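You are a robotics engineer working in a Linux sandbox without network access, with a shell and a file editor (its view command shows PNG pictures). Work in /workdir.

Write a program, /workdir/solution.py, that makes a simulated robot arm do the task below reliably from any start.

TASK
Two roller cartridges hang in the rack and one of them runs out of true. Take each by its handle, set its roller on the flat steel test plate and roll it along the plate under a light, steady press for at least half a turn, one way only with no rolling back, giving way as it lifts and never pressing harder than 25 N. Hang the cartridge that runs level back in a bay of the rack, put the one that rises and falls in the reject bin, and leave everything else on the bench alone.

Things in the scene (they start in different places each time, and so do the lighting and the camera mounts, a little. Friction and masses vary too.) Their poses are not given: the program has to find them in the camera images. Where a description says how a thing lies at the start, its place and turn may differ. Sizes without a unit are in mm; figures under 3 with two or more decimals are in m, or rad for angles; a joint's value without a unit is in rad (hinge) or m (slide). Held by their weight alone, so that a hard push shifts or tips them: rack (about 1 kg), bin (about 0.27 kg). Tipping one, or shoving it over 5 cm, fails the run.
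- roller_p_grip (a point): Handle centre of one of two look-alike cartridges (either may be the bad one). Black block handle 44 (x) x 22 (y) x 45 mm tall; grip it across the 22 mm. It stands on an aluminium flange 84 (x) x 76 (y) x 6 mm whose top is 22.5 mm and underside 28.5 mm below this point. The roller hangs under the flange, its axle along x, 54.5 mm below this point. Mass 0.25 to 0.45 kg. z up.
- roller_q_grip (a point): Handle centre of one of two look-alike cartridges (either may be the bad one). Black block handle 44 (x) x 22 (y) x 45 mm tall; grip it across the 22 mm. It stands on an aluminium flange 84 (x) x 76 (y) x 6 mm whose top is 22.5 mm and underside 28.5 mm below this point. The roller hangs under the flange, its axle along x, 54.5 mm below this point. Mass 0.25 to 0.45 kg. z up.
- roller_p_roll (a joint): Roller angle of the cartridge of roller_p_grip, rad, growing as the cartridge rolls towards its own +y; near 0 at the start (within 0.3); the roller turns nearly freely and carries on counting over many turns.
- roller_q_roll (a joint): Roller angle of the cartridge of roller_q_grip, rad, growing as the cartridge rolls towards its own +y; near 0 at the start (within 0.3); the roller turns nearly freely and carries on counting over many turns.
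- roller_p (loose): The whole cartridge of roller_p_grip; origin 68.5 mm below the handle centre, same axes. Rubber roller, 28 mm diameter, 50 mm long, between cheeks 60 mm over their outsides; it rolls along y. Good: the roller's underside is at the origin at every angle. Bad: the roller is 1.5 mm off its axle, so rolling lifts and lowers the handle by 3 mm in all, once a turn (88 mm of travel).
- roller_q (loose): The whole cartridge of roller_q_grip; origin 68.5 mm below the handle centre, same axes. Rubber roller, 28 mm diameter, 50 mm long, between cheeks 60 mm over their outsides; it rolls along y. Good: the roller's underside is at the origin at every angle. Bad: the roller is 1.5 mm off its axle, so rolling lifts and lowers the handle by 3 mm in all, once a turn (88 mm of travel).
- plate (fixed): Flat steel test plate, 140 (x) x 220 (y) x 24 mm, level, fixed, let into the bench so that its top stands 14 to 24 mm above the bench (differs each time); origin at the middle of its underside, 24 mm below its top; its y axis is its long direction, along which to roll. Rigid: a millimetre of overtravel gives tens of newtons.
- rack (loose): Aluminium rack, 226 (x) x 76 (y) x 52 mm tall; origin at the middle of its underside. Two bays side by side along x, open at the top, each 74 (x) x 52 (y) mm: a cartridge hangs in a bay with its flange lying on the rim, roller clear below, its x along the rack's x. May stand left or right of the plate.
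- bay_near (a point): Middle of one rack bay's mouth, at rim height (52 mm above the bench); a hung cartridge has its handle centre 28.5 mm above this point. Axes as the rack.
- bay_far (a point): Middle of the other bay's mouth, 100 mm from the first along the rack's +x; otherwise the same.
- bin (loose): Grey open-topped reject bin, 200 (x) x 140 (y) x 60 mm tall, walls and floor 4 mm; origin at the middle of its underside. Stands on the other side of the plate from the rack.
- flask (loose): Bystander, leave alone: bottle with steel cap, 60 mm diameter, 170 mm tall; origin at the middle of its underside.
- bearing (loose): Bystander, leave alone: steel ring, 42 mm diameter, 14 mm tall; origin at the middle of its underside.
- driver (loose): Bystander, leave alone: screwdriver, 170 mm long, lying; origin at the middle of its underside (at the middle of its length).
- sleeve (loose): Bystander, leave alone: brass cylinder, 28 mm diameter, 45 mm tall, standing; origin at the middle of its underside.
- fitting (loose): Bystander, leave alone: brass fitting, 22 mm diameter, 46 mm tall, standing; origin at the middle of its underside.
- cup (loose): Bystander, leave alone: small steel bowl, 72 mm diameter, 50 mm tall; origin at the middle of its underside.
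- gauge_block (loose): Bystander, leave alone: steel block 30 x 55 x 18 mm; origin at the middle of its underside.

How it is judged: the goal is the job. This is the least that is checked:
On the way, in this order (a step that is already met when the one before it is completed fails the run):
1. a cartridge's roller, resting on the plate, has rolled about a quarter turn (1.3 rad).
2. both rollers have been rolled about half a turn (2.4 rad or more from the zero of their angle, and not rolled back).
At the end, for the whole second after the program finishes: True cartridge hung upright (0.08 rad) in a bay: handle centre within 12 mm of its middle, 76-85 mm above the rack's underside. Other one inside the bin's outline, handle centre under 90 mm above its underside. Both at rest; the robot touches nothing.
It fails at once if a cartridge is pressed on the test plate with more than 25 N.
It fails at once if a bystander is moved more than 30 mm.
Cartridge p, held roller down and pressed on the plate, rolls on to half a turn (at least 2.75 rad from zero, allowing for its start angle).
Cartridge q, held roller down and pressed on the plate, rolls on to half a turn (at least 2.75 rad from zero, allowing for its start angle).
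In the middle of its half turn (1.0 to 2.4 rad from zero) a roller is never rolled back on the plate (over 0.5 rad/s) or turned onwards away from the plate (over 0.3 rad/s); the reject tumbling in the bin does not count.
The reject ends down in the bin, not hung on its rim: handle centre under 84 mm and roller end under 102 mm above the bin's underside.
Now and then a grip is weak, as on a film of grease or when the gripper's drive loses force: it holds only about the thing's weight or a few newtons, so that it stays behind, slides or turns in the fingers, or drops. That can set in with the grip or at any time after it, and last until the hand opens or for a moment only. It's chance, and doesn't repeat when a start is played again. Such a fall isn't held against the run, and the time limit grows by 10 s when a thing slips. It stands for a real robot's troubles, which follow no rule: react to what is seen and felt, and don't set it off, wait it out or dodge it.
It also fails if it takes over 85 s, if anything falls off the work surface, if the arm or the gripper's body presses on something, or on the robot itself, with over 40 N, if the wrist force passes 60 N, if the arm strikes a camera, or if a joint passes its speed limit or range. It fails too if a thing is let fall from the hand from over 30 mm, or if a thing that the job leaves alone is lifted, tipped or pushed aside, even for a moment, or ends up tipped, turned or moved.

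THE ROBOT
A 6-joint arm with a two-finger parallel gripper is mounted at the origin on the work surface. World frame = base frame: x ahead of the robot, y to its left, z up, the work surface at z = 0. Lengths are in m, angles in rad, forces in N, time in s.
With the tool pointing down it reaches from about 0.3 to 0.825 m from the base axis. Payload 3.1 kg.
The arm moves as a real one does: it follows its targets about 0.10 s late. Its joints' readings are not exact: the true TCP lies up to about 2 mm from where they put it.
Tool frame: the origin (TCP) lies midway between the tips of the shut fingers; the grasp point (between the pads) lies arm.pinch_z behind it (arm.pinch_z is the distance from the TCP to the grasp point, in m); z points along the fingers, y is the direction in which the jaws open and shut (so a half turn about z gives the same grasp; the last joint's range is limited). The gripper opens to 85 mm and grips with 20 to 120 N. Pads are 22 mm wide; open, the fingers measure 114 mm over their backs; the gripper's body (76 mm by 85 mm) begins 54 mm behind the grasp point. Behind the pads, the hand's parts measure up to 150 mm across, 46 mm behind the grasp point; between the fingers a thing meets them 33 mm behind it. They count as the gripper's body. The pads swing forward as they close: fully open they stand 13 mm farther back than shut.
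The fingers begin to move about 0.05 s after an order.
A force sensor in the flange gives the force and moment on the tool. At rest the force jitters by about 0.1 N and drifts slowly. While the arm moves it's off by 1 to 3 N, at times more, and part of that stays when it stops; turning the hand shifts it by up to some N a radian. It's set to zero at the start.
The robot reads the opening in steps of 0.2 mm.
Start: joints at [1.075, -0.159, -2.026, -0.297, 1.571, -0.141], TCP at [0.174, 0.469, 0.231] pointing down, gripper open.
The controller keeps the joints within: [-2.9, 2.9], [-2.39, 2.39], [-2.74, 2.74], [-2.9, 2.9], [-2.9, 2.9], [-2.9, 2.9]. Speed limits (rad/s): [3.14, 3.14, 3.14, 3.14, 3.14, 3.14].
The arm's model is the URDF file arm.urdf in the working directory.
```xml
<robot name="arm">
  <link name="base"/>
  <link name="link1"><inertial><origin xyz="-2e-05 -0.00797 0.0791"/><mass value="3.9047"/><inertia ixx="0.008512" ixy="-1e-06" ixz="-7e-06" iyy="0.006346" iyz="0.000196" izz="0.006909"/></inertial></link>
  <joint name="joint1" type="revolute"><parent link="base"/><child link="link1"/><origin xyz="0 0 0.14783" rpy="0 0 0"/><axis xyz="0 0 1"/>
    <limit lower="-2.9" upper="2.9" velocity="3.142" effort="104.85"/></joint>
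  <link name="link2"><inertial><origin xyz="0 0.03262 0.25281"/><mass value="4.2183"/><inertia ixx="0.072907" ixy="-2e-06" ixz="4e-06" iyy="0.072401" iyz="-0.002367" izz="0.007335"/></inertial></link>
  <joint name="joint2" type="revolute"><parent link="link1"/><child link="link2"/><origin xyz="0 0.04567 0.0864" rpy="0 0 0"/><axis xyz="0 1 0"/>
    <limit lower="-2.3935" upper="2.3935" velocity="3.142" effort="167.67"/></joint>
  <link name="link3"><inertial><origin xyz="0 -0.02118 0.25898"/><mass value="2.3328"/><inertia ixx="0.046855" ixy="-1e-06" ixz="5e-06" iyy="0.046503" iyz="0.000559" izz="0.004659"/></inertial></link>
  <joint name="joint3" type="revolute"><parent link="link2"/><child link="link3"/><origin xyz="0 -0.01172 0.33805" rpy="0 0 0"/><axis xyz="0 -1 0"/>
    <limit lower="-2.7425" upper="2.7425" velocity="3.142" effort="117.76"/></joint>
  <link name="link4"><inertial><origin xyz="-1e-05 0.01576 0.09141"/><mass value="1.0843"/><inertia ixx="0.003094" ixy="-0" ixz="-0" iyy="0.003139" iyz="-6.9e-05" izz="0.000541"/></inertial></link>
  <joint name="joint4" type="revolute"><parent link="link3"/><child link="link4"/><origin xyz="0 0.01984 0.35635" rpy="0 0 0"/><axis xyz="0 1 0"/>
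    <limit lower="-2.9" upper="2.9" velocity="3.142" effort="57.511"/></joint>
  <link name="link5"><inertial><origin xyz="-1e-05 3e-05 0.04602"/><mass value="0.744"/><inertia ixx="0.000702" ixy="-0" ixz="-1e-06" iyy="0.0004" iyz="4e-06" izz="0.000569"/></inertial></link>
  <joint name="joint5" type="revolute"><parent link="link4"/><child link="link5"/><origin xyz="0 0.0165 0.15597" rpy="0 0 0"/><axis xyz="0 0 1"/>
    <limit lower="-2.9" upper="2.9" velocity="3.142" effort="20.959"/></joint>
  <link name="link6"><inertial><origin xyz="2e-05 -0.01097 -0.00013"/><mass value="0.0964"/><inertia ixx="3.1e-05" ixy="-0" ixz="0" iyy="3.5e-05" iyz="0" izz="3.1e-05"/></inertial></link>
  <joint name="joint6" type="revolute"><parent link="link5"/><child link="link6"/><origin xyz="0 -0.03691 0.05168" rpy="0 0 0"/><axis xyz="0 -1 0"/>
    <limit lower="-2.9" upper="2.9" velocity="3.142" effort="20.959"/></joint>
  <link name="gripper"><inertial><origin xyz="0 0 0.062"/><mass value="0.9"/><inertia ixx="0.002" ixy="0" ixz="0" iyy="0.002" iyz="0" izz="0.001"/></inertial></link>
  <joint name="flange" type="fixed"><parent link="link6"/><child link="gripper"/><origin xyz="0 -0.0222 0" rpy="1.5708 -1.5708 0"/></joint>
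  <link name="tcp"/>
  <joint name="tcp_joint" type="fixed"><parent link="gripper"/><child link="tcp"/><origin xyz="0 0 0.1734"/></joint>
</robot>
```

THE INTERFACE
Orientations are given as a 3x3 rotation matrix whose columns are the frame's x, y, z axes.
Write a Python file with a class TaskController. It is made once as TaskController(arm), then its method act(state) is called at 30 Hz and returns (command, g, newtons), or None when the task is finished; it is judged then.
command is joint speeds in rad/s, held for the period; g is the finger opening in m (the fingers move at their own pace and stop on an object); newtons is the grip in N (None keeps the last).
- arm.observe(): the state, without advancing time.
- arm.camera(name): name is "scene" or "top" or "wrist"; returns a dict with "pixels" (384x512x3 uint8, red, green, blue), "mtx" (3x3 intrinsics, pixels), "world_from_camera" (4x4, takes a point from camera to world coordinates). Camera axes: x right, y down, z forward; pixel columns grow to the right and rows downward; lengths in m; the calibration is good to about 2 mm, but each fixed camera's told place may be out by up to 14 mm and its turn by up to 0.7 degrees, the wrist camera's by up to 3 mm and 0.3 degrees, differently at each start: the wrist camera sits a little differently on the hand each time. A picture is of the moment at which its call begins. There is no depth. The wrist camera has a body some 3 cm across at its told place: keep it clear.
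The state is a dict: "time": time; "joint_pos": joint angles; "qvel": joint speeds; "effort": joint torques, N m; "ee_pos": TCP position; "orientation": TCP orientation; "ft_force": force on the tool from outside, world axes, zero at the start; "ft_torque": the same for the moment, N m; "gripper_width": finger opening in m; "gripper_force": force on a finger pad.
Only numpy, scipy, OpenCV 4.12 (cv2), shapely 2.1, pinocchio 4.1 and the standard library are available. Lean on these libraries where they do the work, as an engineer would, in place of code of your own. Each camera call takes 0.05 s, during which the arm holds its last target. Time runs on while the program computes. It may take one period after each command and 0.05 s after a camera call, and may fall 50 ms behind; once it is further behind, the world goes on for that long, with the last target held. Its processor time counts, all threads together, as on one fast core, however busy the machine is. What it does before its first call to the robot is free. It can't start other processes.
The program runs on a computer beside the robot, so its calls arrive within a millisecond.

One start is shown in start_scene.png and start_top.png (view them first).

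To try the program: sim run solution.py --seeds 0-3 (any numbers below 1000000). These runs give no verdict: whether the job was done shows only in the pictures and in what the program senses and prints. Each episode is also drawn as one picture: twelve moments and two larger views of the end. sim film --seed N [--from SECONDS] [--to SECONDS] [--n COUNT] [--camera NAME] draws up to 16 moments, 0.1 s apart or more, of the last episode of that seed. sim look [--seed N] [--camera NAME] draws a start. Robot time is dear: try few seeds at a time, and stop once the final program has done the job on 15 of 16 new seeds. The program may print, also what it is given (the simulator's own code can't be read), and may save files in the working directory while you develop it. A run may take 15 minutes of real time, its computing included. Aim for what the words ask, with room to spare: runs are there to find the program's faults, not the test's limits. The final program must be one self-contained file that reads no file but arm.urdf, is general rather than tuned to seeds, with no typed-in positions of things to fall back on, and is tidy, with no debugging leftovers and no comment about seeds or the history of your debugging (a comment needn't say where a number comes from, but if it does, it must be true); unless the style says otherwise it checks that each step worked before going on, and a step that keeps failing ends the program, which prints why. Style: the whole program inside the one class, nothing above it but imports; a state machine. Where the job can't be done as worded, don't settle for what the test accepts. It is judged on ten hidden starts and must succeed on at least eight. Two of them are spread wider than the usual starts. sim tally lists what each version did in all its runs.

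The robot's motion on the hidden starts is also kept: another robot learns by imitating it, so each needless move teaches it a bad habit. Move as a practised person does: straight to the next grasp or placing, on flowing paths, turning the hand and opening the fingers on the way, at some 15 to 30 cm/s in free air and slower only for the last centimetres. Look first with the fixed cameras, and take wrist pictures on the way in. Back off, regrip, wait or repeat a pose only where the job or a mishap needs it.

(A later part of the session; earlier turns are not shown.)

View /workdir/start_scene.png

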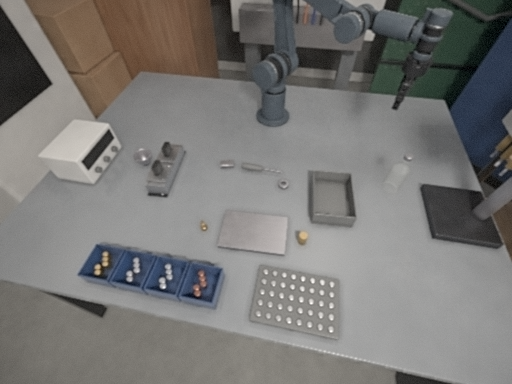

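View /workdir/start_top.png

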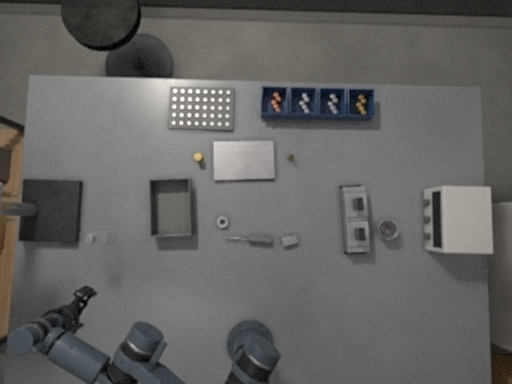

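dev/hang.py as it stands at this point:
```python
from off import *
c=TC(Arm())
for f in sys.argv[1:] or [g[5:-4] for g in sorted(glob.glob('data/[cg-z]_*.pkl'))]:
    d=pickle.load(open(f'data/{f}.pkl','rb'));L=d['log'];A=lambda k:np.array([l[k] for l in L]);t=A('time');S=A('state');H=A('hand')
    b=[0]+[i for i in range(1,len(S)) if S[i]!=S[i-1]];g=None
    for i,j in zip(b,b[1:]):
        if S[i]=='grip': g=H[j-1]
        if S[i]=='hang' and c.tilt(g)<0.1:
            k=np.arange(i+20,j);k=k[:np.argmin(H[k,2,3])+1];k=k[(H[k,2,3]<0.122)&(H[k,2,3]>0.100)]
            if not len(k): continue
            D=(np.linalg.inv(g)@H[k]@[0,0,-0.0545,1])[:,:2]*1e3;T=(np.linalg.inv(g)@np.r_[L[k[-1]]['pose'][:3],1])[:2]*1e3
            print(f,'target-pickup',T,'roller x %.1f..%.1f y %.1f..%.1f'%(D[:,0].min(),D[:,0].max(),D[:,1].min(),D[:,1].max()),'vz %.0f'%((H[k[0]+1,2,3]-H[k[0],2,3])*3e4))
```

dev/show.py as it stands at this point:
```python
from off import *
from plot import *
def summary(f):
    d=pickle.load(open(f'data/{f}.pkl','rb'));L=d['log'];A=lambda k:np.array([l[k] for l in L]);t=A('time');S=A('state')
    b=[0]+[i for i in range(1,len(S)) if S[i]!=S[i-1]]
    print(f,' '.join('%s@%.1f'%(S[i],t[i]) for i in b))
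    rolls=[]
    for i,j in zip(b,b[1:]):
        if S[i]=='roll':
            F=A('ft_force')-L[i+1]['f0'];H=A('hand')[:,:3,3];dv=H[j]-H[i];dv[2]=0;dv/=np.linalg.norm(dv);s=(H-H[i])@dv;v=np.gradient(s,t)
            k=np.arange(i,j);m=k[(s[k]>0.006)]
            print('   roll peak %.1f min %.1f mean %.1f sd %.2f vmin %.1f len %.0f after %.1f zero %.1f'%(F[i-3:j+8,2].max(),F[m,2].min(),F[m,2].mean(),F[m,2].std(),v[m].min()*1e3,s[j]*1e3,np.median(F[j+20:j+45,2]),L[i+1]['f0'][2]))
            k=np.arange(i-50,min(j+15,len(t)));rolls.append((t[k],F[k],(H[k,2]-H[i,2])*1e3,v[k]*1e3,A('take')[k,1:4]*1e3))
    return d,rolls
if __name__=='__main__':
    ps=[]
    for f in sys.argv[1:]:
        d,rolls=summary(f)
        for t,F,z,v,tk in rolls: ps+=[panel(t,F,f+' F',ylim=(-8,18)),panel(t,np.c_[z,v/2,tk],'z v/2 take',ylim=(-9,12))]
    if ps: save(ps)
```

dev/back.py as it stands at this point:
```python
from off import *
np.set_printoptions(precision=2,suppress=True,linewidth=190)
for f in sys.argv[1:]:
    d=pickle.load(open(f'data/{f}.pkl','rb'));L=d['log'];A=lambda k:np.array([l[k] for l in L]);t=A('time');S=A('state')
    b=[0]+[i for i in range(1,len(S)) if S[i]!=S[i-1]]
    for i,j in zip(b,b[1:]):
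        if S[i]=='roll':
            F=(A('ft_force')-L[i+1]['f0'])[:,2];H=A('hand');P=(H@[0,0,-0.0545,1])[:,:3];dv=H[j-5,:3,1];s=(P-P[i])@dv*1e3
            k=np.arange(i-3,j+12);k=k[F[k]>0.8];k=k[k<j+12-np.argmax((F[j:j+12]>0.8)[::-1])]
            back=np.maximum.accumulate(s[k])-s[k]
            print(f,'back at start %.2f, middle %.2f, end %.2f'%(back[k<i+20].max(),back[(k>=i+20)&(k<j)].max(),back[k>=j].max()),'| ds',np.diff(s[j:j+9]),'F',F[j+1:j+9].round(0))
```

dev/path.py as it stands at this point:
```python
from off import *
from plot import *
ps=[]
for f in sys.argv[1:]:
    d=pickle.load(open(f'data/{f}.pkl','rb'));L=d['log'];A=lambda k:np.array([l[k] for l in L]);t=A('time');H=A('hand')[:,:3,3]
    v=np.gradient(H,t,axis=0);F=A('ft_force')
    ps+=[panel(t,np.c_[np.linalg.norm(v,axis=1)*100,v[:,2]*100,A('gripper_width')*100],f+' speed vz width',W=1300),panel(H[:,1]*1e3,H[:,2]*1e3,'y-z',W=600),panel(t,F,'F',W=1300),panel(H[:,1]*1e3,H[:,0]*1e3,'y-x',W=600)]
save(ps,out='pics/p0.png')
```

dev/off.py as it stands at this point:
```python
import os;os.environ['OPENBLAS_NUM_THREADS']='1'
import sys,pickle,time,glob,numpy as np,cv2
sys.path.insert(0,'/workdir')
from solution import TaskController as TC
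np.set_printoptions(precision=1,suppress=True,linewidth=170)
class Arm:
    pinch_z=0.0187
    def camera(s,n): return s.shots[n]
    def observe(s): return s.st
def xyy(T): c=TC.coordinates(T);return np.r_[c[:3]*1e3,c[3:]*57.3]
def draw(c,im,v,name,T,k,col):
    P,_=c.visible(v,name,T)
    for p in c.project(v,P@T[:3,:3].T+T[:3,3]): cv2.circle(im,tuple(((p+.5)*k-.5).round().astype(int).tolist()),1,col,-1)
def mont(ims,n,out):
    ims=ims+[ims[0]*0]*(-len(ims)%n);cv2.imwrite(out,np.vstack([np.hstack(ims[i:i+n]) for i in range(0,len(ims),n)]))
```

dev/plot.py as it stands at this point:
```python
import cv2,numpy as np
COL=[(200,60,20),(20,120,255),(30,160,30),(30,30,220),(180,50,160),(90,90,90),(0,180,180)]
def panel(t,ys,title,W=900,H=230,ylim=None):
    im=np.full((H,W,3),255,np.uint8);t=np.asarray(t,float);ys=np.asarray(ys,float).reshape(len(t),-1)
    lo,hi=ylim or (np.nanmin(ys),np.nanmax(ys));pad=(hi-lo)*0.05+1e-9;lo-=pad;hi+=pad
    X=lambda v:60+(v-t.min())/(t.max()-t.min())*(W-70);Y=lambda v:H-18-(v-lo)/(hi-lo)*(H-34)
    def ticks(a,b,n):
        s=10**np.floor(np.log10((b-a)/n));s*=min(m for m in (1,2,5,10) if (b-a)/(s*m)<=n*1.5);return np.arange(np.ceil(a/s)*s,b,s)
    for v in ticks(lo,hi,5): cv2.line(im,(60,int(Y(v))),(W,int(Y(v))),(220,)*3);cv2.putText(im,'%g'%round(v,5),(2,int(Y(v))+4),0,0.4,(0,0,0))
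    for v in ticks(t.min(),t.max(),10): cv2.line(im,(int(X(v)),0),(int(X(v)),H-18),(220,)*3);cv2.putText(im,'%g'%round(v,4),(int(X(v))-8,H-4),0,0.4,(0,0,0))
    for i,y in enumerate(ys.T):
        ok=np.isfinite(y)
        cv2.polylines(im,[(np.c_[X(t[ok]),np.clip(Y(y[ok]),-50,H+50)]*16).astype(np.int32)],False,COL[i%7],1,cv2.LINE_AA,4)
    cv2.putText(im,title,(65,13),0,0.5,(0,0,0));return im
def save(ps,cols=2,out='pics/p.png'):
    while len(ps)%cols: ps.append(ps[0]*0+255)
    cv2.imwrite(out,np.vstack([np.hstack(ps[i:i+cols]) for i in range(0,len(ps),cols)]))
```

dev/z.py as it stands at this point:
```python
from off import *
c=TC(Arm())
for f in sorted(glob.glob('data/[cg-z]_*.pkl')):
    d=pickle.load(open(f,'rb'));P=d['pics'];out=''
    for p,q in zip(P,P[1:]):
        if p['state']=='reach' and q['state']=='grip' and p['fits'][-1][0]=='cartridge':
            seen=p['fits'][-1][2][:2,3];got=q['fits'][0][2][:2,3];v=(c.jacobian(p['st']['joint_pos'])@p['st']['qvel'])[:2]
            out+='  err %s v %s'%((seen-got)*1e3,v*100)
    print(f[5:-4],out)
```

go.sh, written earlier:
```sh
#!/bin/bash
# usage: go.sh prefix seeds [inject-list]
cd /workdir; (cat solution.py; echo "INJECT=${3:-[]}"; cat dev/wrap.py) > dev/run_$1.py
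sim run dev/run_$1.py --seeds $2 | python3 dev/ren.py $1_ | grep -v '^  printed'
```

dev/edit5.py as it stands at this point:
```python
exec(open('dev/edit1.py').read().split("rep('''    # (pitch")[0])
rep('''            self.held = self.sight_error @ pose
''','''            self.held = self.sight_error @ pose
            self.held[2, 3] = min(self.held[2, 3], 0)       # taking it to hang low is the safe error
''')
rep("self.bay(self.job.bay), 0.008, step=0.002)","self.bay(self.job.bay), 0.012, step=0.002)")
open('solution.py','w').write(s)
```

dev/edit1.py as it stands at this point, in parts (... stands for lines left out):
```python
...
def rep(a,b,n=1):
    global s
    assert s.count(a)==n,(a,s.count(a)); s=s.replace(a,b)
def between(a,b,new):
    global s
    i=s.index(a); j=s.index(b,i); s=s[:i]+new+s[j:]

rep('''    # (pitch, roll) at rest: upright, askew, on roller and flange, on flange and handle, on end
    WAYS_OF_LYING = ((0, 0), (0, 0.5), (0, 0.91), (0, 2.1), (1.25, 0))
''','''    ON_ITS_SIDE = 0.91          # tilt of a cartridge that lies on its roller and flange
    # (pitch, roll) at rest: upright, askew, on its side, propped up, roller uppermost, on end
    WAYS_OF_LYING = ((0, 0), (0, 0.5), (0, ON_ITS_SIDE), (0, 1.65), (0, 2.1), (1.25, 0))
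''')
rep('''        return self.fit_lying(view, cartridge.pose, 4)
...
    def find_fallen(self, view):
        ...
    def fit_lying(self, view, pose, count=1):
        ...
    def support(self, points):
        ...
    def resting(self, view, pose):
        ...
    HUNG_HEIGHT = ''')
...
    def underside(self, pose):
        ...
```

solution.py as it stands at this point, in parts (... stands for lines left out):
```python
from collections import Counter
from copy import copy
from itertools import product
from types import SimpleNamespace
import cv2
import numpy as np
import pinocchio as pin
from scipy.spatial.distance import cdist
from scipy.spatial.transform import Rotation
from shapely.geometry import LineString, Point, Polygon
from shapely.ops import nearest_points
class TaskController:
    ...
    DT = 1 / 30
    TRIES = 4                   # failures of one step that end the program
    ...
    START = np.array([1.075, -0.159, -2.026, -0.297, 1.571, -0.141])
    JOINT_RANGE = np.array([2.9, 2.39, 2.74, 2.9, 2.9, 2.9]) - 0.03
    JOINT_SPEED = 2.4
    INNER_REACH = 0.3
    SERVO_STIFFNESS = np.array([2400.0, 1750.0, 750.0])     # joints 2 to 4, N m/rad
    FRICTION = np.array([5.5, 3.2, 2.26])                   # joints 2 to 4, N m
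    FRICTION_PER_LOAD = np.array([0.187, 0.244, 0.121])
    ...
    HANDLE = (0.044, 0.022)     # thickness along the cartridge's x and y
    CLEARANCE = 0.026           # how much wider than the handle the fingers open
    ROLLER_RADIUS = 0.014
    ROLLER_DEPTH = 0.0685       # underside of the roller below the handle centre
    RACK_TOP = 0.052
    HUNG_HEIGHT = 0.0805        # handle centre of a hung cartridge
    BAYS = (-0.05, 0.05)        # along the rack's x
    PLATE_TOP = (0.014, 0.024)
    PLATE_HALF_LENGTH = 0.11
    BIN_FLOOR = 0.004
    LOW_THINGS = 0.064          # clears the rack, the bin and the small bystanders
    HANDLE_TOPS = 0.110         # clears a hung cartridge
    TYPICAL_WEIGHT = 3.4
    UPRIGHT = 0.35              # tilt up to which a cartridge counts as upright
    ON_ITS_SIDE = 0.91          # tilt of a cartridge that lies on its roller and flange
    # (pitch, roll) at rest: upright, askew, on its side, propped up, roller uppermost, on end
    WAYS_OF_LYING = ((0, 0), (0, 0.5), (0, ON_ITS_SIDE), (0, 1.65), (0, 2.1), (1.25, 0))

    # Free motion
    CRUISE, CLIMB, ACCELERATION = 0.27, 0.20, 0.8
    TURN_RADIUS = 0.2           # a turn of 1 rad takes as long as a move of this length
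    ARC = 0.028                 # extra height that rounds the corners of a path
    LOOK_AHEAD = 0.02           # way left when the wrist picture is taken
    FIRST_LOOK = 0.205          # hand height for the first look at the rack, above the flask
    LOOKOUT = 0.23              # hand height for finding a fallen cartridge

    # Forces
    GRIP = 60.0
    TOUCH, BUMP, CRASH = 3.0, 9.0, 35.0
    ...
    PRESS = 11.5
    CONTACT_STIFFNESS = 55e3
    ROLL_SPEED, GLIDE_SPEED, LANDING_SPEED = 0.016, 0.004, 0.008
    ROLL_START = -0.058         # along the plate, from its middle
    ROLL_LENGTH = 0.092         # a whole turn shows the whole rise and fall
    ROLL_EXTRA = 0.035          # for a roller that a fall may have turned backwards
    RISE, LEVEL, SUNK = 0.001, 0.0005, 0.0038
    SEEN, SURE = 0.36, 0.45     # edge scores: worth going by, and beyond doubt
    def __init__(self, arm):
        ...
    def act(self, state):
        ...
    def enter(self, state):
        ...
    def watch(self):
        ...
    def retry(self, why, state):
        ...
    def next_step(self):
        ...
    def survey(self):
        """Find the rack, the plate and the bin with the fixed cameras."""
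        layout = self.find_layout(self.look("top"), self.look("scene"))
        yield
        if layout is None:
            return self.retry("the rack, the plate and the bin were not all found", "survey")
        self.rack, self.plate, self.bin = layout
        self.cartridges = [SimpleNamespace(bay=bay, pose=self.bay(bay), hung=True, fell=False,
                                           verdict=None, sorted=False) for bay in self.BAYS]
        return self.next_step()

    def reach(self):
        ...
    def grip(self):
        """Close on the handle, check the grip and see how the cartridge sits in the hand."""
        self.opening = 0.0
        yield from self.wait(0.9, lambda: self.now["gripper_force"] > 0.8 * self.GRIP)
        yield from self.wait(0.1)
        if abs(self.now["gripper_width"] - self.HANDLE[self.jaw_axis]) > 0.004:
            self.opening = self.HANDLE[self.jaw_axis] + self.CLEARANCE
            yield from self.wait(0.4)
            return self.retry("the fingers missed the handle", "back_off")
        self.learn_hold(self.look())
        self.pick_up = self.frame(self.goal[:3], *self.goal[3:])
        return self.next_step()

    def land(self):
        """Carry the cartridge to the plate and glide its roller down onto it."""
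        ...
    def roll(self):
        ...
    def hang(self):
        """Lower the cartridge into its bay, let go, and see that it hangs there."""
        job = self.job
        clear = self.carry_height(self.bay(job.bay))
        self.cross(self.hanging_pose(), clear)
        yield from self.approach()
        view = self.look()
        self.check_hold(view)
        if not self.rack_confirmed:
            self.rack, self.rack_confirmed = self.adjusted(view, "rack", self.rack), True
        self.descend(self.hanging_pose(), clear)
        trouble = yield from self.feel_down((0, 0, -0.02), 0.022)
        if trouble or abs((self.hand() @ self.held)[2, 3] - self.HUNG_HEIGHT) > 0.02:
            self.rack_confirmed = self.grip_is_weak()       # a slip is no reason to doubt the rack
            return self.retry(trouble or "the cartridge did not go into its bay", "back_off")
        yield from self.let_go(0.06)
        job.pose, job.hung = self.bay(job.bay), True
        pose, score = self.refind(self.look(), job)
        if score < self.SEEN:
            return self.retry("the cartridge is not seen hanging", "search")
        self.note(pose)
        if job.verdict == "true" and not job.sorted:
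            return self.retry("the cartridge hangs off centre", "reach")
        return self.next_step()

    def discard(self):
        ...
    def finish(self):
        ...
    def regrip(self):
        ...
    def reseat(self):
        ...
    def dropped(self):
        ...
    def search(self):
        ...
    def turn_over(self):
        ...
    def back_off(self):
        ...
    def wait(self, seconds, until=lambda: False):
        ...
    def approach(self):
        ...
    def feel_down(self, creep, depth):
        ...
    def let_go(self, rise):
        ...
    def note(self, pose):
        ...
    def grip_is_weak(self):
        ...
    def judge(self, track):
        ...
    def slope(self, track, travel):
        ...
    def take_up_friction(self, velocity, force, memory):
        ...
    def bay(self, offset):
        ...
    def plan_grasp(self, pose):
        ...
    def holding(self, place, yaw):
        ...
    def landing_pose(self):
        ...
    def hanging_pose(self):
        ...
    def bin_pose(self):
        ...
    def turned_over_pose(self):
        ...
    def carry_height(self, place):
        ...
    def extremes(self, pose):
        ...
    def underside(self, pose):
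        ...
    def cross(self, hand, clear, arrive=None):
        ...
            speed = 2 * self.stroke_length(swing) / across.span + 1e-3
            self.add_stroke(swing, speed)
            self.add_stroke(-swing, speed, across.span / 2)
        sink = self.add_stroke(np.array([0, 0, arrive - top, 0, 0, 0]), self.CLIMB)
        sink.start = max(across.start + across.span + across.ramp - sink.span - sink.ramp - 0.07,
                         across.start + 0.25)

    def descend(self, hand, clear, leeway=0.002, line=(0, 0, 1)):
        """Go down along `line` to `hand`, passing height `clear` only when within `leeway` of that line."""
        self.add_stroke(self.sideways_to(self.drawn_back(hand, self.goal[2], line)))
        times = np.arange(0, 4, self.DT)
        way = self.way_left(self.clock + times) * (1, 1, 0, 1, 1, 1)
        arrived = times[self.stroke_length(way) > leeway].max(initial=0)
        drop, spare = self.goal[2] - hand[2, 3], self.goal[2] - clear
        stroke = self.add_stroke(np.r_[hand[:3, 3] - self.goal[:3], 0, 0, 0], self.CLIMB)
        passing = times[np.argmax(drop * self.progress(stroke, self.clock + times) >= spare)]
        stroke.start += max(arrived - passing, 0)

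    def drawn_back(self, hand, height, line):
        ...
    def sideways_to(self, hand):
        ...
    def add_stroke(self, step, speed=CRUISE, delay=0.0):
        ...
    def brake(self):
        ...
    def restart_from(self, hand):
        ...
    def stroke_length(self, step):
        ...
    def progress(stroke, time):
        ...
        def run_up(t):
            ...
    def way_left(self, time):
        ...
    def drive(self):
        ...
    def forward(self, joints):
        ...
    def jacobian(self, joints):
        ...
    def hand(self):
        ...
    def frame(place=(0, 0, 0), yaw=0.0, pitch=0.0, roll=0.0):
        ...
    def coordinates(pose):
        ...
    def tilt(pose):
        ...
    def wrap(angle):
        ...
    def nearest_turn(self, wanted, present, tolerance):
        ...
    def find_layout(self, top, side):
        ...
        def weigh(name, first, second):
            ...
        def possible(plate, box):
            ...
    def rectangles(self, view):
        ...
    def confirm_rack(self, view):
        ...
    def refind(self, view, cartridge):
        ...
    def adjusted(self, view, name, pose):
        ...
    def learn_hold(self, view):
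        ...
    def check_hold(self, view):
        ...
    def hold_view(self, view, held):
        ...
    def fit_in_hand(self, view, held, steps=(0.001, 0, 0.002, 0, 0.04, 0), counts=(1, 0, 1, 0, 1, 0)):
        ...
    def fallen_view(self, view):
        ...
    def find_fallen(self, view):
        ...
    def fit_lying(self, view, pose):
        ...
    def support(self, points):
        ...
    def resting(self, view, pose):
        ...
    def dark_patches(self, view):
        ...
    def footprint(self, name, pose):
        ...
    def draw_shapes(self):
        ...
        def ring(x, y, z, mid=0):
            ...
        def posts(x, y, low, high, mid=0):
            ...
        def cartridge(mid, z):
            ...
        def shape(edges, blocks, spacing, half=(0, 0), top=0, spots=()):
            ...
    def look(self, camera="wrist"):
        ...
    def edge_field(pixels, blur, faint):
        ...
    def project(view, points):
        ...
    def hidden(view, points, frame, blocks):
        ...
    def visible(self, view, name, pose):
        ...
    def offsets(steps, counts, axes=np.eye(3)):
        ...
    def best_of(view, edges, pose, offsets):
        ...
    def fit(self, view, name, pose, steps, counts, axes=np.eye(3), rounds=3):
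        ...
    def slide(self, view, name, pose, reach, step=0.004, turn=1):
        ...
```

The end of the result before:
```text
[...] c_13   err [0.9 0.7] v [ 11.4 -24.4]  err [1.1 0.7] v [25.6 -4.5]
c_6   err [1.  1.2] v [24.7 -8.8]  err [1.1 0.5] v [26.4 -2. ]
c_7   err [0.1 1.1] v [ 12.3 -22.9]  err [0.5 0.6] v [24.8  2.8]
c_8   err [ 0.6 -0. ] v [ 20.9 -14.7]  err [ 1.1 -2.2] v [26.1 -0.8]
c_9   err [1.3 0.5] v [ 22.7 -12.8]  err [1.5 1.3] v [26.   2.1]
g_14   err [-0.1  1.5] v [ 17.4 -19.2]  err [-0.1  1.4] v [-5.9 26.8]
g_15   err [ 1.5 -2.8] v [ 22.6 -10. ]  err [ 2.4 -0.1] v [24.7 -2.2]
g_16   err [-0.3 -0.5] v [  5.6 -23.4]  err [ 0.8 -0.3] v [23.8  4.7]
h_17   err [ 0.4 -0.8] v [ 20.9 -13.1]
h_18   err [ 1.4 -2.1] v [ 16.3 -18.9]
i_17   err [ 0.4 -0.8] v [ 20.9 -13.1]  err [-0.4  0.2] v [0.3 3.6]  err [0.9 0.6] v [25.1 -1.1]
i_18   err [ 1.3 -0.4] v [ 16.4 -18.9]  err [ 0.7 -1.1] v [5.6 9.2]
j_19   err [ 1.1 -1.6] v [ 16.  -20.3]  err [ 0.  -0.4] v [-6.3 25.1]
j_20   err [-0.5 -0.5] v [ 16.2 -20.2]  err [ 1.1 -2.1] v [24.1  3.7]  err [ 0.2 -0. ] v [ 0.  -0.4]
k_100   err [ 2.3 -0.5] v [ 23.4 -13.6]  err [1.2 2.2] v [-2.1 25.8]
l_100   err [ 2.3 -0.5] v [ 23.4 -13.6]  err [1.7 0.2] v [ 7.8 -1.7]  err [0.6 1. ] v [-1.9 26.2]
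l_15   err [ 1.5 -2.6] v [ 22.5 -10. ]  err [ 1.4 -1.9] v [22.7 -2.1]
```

```bash
cd /workdir && cat > dev/edit8.py <<'E'
exec(open('dev/edit1.py').read().split("rep('''    # (pitch")[0])
rep('''hung=True, fell=False,
                                           verdict=None, sorted=False) for bay in self.BAYS]''','''hung=True, untouched=True,
                                           fell=False, verdict=None, sorted=False) for bay in self.BAYS]''')
rep('''        self.learn_hold(self.look())
''','''        self.learn_hold(self.look())
        if self.job.untouched:              # it marks its bay better than a picture on the move does
            self.rack[:2, 3] += (self.hand() @ self.held - self.bay(self.job.bay))[:2, 3]
            self.job.untouched = False
''')
rep("def descend(self, hand, clear, leeway=0.002, line=(0, 0, 1)):","def descend(self, hand, clear, leeway=0.002, line=(0, 0, 1), speed=CLIMB):")
rep("self.goal[:3], 0, 0, 0], self.CLIMB)","self.goal[:3], 0, 0, 0], speed)")
rep("self.descend(self.hanging_pose(), clear)","self.descend(self.hanging_pose(), clear, leeway=0.0005, speed=self.INTO_BAY)")
rep('''    TURN_RADIUS =''','''    INTO_BAY = 0.09             # slow enough for the arm to stay within the bay's clearance
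    TURN_RADIUS =''')
open('solution.py','w').write(s)
E
python3 dev/edit8.py; dev/go.sh m 100;  dev/go.sh m 15; dev/go.sh m 21-22; python3 dev/hang.py m_100 m_15 m_21 m_22; python3 dev/show.py m_100 m_15 m_21 m_22; python3 dev/back.py m_100 m_15 m_21 m_22;  python3 dev/path.py m_21 m_22
```

View /workdir/pics/p0.png

```text
seed 100: ran (35.12 s, 0.13 s of it while the program computed)
  peaks (forces smoothed over 0.04 s; joint_speed as a share of its limit): {'wrist_N': 11.89, 'joint_speed': 0.27}
    13.3 s: reject, height range 3.1 mm
    29.9 s: true, height range 0.1 mm
    Done.
seed 100 drawn, picture: /workdir/pics/film_56_100.png
1 run
seed 15: ran (33.25 s, 0.1 s of it while the program computed)
  peaks (forces smoothed over 0.04 s; joint_speed as a share of its limit): {'wrist_N': 11.35, 'joint_speed': 0.29}
    13.1 s: true, height range 0.1 mm
    27.2 s: reject, height range 3.0 mm
    Done.
seed 15 drawn, picture: /workdir/pics/film_57_15.png
1 run
seed 21: ran (33.7 s, 0.22 s of it while the program computed)
  peaks (forces smoothed over 0.04 s; joint_speed as a share of its limit): {'wrist_N': 12.08, 'joint_speed': 0.29}
    13.3 s: reject, height range 3.1 mm
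    28.6 s: true, height range 0.1 mm
    Done.
seed 22: ran (34.13 s, 0.21 s of it while the program computed)
  peaks (forces smoothed over 0.04 s; joint_speed as a share of its limit): {'wrist_N': 10.73, 'joint_speed': 0.26}
    13.9 s: reject, height range 3.0 mm
    29.5 s: true, height range 0.1 mm
    Done.
seed 21 drawn, picture: /workdir/pics/film_59_21.png
seed 22 drawn, picture: /workdir/pics/film_59_22.png
2 run
m_100 target-pickup [-0.  -0.1] roller x -0.9..2.0 y 1.0..3.6 vz -48
m_15 target-pickup [0.1 0.1] roller x -4.2..-2.7 y 2.9..4.9 vz -98
m_21 target-pickup [-0.  0.] roller x -2.3..0.9 y 2.5..5.2 vz -45
m_22 target-pickup [-0.1  0. ] roller x -4.8..1.4 y 1.9..5.0 vz -53
m_100 survey@0.0 reach@0.3 grip@2.6 land@3.0 roll@7.0 discard@13.5 reach@16.9 grip@20.0 land@20.4 roll@23.7 hang@30.2 finish@33.3 end@33.8
   roll peak 13.5 min 6.9 mean 11.1 sd 0.89 vmin 10.0 len 95 after -0.5 zero -2.9
   roll peak 12.1 min 6.5 mean 11.2 sd 0.71 vmin -0.4 len 95 after 0.0 zero -2.3
m_15 survey@0.0 reach@0.2 grip@2.5 land@2.9 roll@6.8 hang@13.2 reach@16.1 grip@17.4 land@17.8 roll@20.8 discard@27.4 finish@31.1 end@31.9
   roll peak 12.5 min 6.3 mean 11.0 sd 0.60 vmin 14.2 len 95 after -0.1 zero -2.3
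   roll peak 13.6 min 6.4 mean 11.1 sd 0.62 vmin 14.8 len 97 after -0.6 zero -2.4
m_21 survey@0.0 reach@0.3 grip@3.2 land@3.6 roll@7.1 discard@13.5 reach@16.4 grip@18.9 land@19.2 roll@22.5 hang@28.9 finish@31.9 end@32.4
   roll peak 13.8 min 6.7 mean 11.1 sd 0.90 vmin 9.9 len 95 after 0.3 zero -2.5
   roll peak 12.5 min 5.9 mean 11.1 sd 0.79 vmin 0.5 len 95 after 0.3 zero -3.1
m_22 survey@0.0 reach@0.3 grip@2.9 land@3.3 roll@7.3 discard@14.1 reach@17.2 grip@19.9 land@20.2 roll@23.2 hang@29.7 finish@32.4 end@32.8
   roll peak 13.2 min 6.1 mean 11.3 sd 0.55 vmin 15.2 len 96 after -0.4 zero -3.1
   roll peak 12.6 min 6.6 mean 11.1 sd 0.54 vmin 14.8 len 95 after -0.1 zero -2.8
m_100 back at start 0.00, middle 0.00, end 0.00 | ds [0.38 0.44 0.42 0.49 0.52 0.48 0.6  0.66] F [ 5.  6.  4.  1. -2. -3. -3. -3.]
m_100 back at start 0.00, middle 0.08, end 0.37 | ds [-0.06 -0.24  0.05  1.23  1.47  1.52  1.28  0.73] F [ 4.  2.  0. -1. -2. -3. -3. -3.]
m_15 back at start 0.25, middle 0.00, end 0.00 | ds [0.78 0.79 0.8  0.79 0.68 0.72 0.84 0.89] F [ 2.  0. -1. -2. -1. -2. -2. -3.]
m_15 back at start 1.11, middle 0.00, end 0.00 | ds [0.88 0.93 0.99 1.06 1.14 0.9  0.87 0.96] F [ 4.  2.  1. -2. -3. -2. -1. -2.]
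m_21 back at start 0.00, middle 0.00, end 0.00 | ds [0.39 0.41 0.42 0.37 0.52 0.41 0.47 0.68] F [ 5.  5.  4.  1. -2. -3. -3. -2.]
m_21 back at start 0.00, middle 0.05, end 0.00 | ds [0.44 0.41 0.62 0.55 0.38 0.47 0.67 0.68] F [ 4.  2.  0. -1. -2. -1. -2. -1.]
m_22 back at start 1.43, middle 0.41, end 0.00 | ds [0.72 0.98 1.05 1.05 0.89 0.78 0.81 0.84] F [ 4.  2.  1. -1. -2. -2. -3. -4.]
m_22 back at start 0.99, middle 0.00, end 0.00 | ds [0.63 1.   1.19 1.07 0.88 0.96 1.01 0.86] F [ 1.  0. -2. -2. -2. -2. -2. -4.]
```

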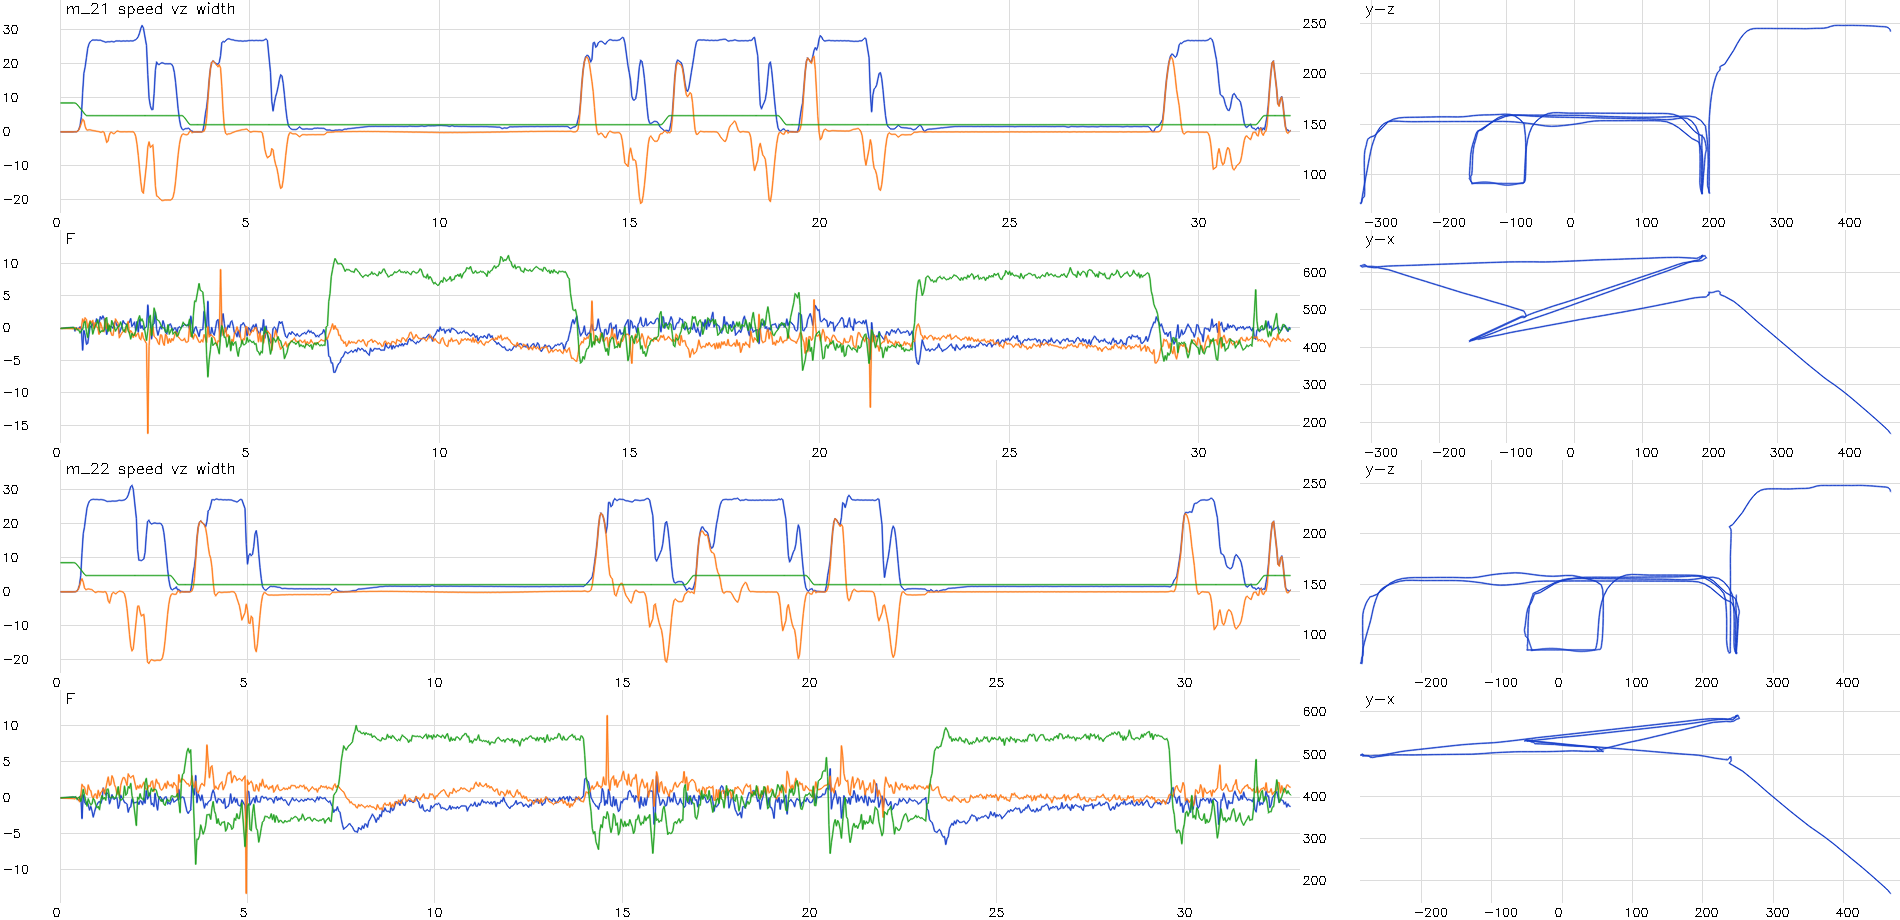

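```bash
cd /workdir && cat > dev/z.py <<'E'
from off import *
from plot import *
ps=[];c=TC(Arm())
for f in ['m_22','m_15','m_21','m_100']:
    d=pickle.load(open(f'data/{f}.pkl','rb'));L=d['log'];A=lambda k:np.array([l[k] for l in L]);t=A('time');S=A('state');H=A('hand')
    b=[0]+[i for i in range(1,len(S)) if S[i]!=S[i-1]]
    for i,j in zip(b,b[1:]):
        if S[i]=='grip': g=H[j-1]
        if S[i]=='hang':
            k=np.arange(i+20,j);e=k[np.argmax(H[k,2,3]<0.12)];k=np.arange(e-18,e+22)
            D=(np.linalg.inv(g)@H[k]@[0,0,-0.0545,1])[:,:2]*1e3;T=np.array([np.linalg.inv(g)@c.forward(q)@[0,0,-0.0545,1] for q in A('q_t')[k]])*1e3
            ps+=[panel(t[k],np.c_[D,(H[k,2,3]*1e3-118)/2,T[:,0],(T[:,2]+54.5+81-118)/2],f+' x y (z-118)/2 xt zt',ylim=(-12,15)),panel(t[k],(A('q_t')[k]-A('joint_pos')[k])[:,:5]*1e3,'q err',ylim=(-30,30))]
save(ps)
E
python3 dev/z.py
```

View /workdir/pics/p.png

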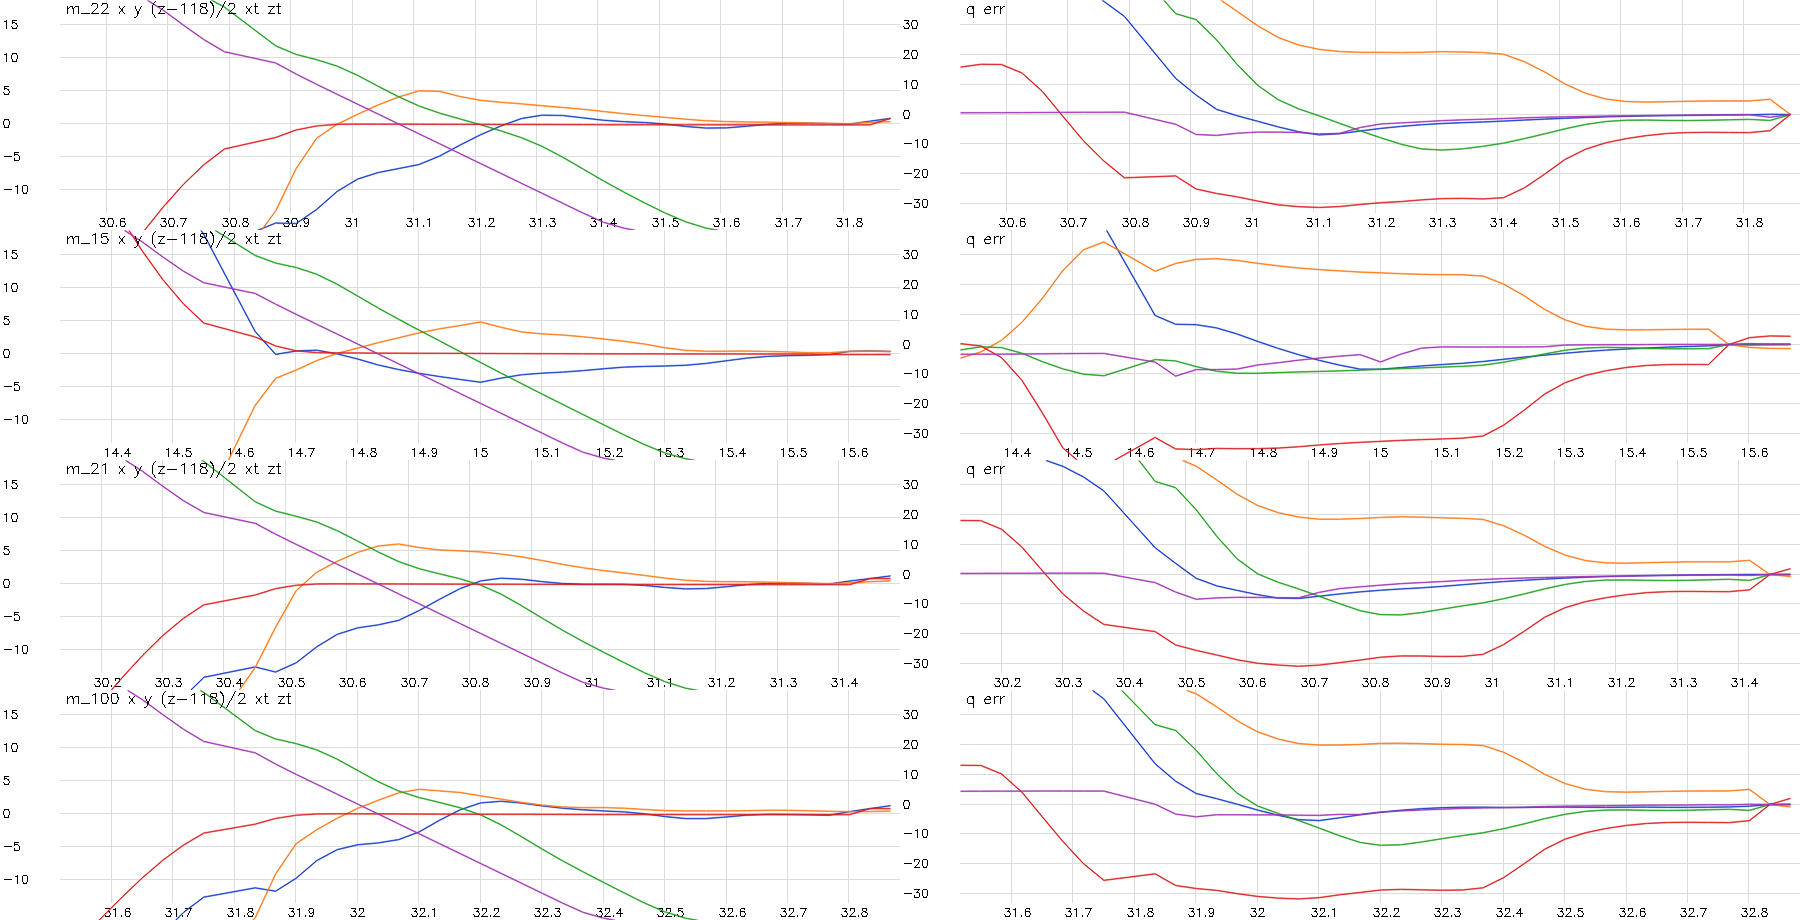

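```bash
cd /workdir && cat > dev/edit9.py <<'E'
exec(open('dev/edit1.py').read().split("rep('''    # (pitch")[0])
rep('''        self.cross(self.hanging_pose(), clear)
''','''        lined_up = clear + 0.015            # leaves the arm time to settle on the way down
        self.cross(self.hanging_pose(), clear, lined_up + 0.004)
''')
rep("self.descend(self.hanging_pose(), clear, leeway","self.descend(self.hanging_pose(), lined_up, leeway")
open('solution.py','w').write(s)
E
python3 dev/edit9.py; cat > dev/lift.py <<'E'
from off import *
c=TC(Arm())
for f in sys.argv[1:] or [g[5:-4] for g in sorted(glob.glob('data/[cgm-z]_*.pkl'))]:
    d=pickle.load(open(f'data/{f}.pkl','rb'));L=d['log'];A=lambda k:np.array([l[k] for l in L]);t=A('time');S=A('state');H=A('hand');out=''
    b=[0]+[i for i in range(1,len(S)) if S[i]!=S[i-1]]
    for i in b:
        if S[i]=='land' and S[i-1]=='grip':
            k=np.arange(i,i+25);k=k[H[k,2,3]<0.118];g=H[i]
            D=(np.linalg.inv(g)@H[k]@[0,0,-0.0545,1])[:,:2]*1e3;F=(A('ft_force')[k]-np.median(A('ft_force')[i-12:i-6],0))@g[:3,:3]
            out+=' | x %.1f y %.1f Fx %s'%(D[:,0].min(),D[np.abs(D[:,1]).argmax(),1],F[-8:,0].round(0))
    G=[q['fits'][0][2][:2,3] for q in d['pics'] if q['state']=='grip']
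    print(f,'apart %.1f'%(np.linalg.norm(G[0]-G[-1])*1e3),out)
E
python3 dev/lift.py
```

```text
c_10 apart 98.4  | x -5.7 y 6.3 Fx [ 2.  1. -1. -1. -0.  0.  1.  0.] | x -7.5 y 5.4 Fx [ 2.  1. -0. -2. -0. -0.  1.  1.]
c_11 apart 100.7  | x -4.8 y -6.5 Fx [ 0.  1. -0. -1.  1.  1. -0.  1.] | x -6.5 y -5.8 Fx [ 1.  0. -1. -1. -1. -1. -1. -0.]
c_12 apart 101.2  | x -6.9 y 3.8 Fx [ 1.  1. -0.  1.  0. -0.  1.  1.] | x -8.4 y 2.3 Fx [ 2.  2. -0. -1.  0.  0.  1.  0.]
c_13 apart 98.3  | x -7.2 y 4.0 Fx [ 2.  1.  1. -1. -0. -1.  1.  0.] | x -7.5 y 3.5 Fx [ 3.  2. -1.  4. -0. -0.  1.  0.]
c_6 apart 97.4  | x -7.5 y -3.7 Fx [ 1.  0. -1. -1. -1. -1.  0.  1.] | x -7.0 y -4.9 Fx [ 2.  1.  2.  2. -1. -1. -0. -0.]
c_7 apart 101.0  | x -6.7 y 4.9 Fx [ 0. -0. -1. -1. -0. -1.  1. -1.] | x -8.0 y 4.0 Fx [ 2.  1. -0. -1. -1. -0.  0. -0.]
c_8 apart 100.4  | x -6.7 y -4.0 Fx [ 2.  1.  5.  1.  1. -0. -0.  0.] | x -8.2 y -3.4 Fx [ 2.  2. -0.  4.  1.  0.  1.  1.]
c_9 apart 99.1  | x -7.9 y -2.0 Fx [2. 1. 0. 0. 0. 0. 1. 1.] | x -7.7 y 0.4 Fx [ 2.  1. -0. -1.  0. -0.  2. -0.]
g_14 apart 99.0  | x -7.3 y -3.4 Fx [ 1.  0. -2. -1.  1. -0.  1.  1.] | x -7.6 y -2.8 Fx [ 1.  1. -0. -0. -1. -0.  0.  0.]
g_15 apart 96.6  | x -6.6 y -5.4 Fx [ 1.  0. -0. -2. -2. -1. -1. -1.] | x -8.6 y -1.7 Fx [ 2.  1.  6. -0.  0. -0.  0.  1.]
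g_16 apart 96.7  | x -4.7 y 6.3 Fx [-1. -0. -0. -1. -1.  0. -1.  0.] | x -5.9 y 6.2 Fx [ 1.  1. -1.  3. -2. -1.  0. -1.]
m_100 apart 99.5  | x -7.5 y -4.5 Fx [2. 2. 1. 3. 1. 2. 1. 1.] | x -8.4 y -1.7 Fx [ 1.  2.  3. -0. -0.  1.  2.  1.]
m_15 apart 96.9  | x -6.6 y -5.4 Fx [ 1.  1. -0. -1. -1.  0. -1.  0.] | x -6.0 y -4.1 Fx [ 1. -0. -1.  3.  1.  1.  0.  0.]
m_21 apart 99.2  | x -6.6 y -4.4 Fx [ 0. -0.  3. -1. -2. -0. -1. -2.] | x -7.4 y -4.7 Fx [ 2.  1. -1. -1. -0. -0.  1.  1.]
m_22 apart 98.4  | x -7.2 y -4.3 Fx [ 2.  1.  4. -0.  1.  1.  0.  1.] | x -8.1 y -3.0 Fx [ 2.  2.  5. -1.  0.  0.  1.  1.]
```

```bash
cd /workdir && cat > dev/edit10.py <<'E'
exec(open('dev/edit1.py').read().split("rep('''    # (pitch")[0])
rep('''        self.pick_up = self.frame(self.goal[:3], *self.goal[3:])
''','''        self.pick_up = self.frame(self.goal[:3], *self.goal[3:])
        # The shoulder is late to start a lift, which would draw the roller against the bay's wall.
        outwards = self.goal[:2] / np.linalg.norm(self.goal[:2])
        self.add_stroke(np.r_[0.005 * outwards, 0, 0, 0, 0], delay=0.12)
''')
open('solution.py','w').write(s)
E
python3 dev/edit10.py; sed -i "s/out+=' | x %.1f y %.1f Fx %s'%(D\[:,0\].min(),/out+=' | x %.1f..%.1f y %.1f Fx %s'%(D[:,0].min(),D[:,0].max(),/" dev/lift.py; dev/go.sh n 15; dev/go.sh n 23; python3 dev/lift.py n_15 n_23;  python3 dev/hang.py n_15 n_23; python3 dev/show.py n_15 n_23
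```

```text
seed 15: ran (46.83 s, 0.22 s of it while the program computed)
  peaks (forces smoothed over 0.04 s; joint_speed as a share of its limit): {'wrist_N': 10.64, 'joint_speed': 0.29}
    16.3 s: the roll gave no clear answer
    16.3 s: the cartridge slid in the fingers on the plate
    26.4 s: true, height range 0.1 mm
    40.8 s: reject, height range 3.0 mm
    Done.
seed 15 drawn, picture: /workdir/pics/film_60_15.png
1 run
seed 23: ran (35.76 s, 0.21 s of it while the program computed)
  peaks (forces smoothed over 0.04 s; joint_speed as a share of its limit): {'wrist_N': 10.15, 'joint_speed': 0.27}
    15.7 s: true, height range 0.1 mm
    30.3 s: reject, height range 3.0 mm
    Done.
seed 23 drawn, picture: /workdir/pics/film_61_23.png
1 run
n_15 apart 96.7  | x -4.5..0.1 y -3.4 Fx [ 1.  0. -1. -1. -0.  1.  1. -0.] | x -4.9..0.1 y -2.6 Fx [ 2. -1. -0. -1.  0.  1.  0.  1.]
n_23 apart 100.5  | x -3.5..0.1 y 3.8 Fx [ 1. -1. -1. -1. -1. -1. -0. -0.] | x -4.3..0.0 y 2.6 Fx [ 1. -0.  0.  0.  0.  1.  2.  0.]
n_15 target-pickup [-1.3  0. ] roller x -2.7..-1.9 y 0.0..0.9 vz -93
n_23 target-pickup [0. 0.] roller x 0.6..0.9 y -0.1..0.6 vz -94
n_15 survey@0.0 reach@0.3 grip@2.6 land@3.0 roll@6.9 reseat@16.3 land@17.2 roll@19.9 hang@26.6 reach@29.4 grip@30.5 land@30.9 roll@34.2 discard@41.0 finish@44.6 end@45.5
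   roll peak 11.7 min 9.5 mean 10.5 sd 0.41 vmin 13.7 len 139 after 0.2 zero -2.5
   roll peak 13.2 min 6.4 mean 11.1 sd 0.56 vmin 14.3 len 96 after 0.0 zero -2.3
   roll peak 12.7 min 5.8 mean 11.2 sd 0.61 vmin 14.7 len 97 after -0.0 zero -2.6
n_23 survey@0.0 reach@0.3 grip@4.9 land@5.3 roll@9.3 hang@16.0 reach@19.5 grip@20.7 land@21.0 roll@24.0 discard@30.6 finish@33.5 end@34.5
   roll peak 12.2 min 5.8 mean 11.1 sd 0.79 vmin -2.4 len 95 after -0.4 zero -3.1
   roll peak 12.7 min 6.0 mean 10.9 sd 1.00 vmin 11.2 len 98 after -1.6 zero -3.2
```

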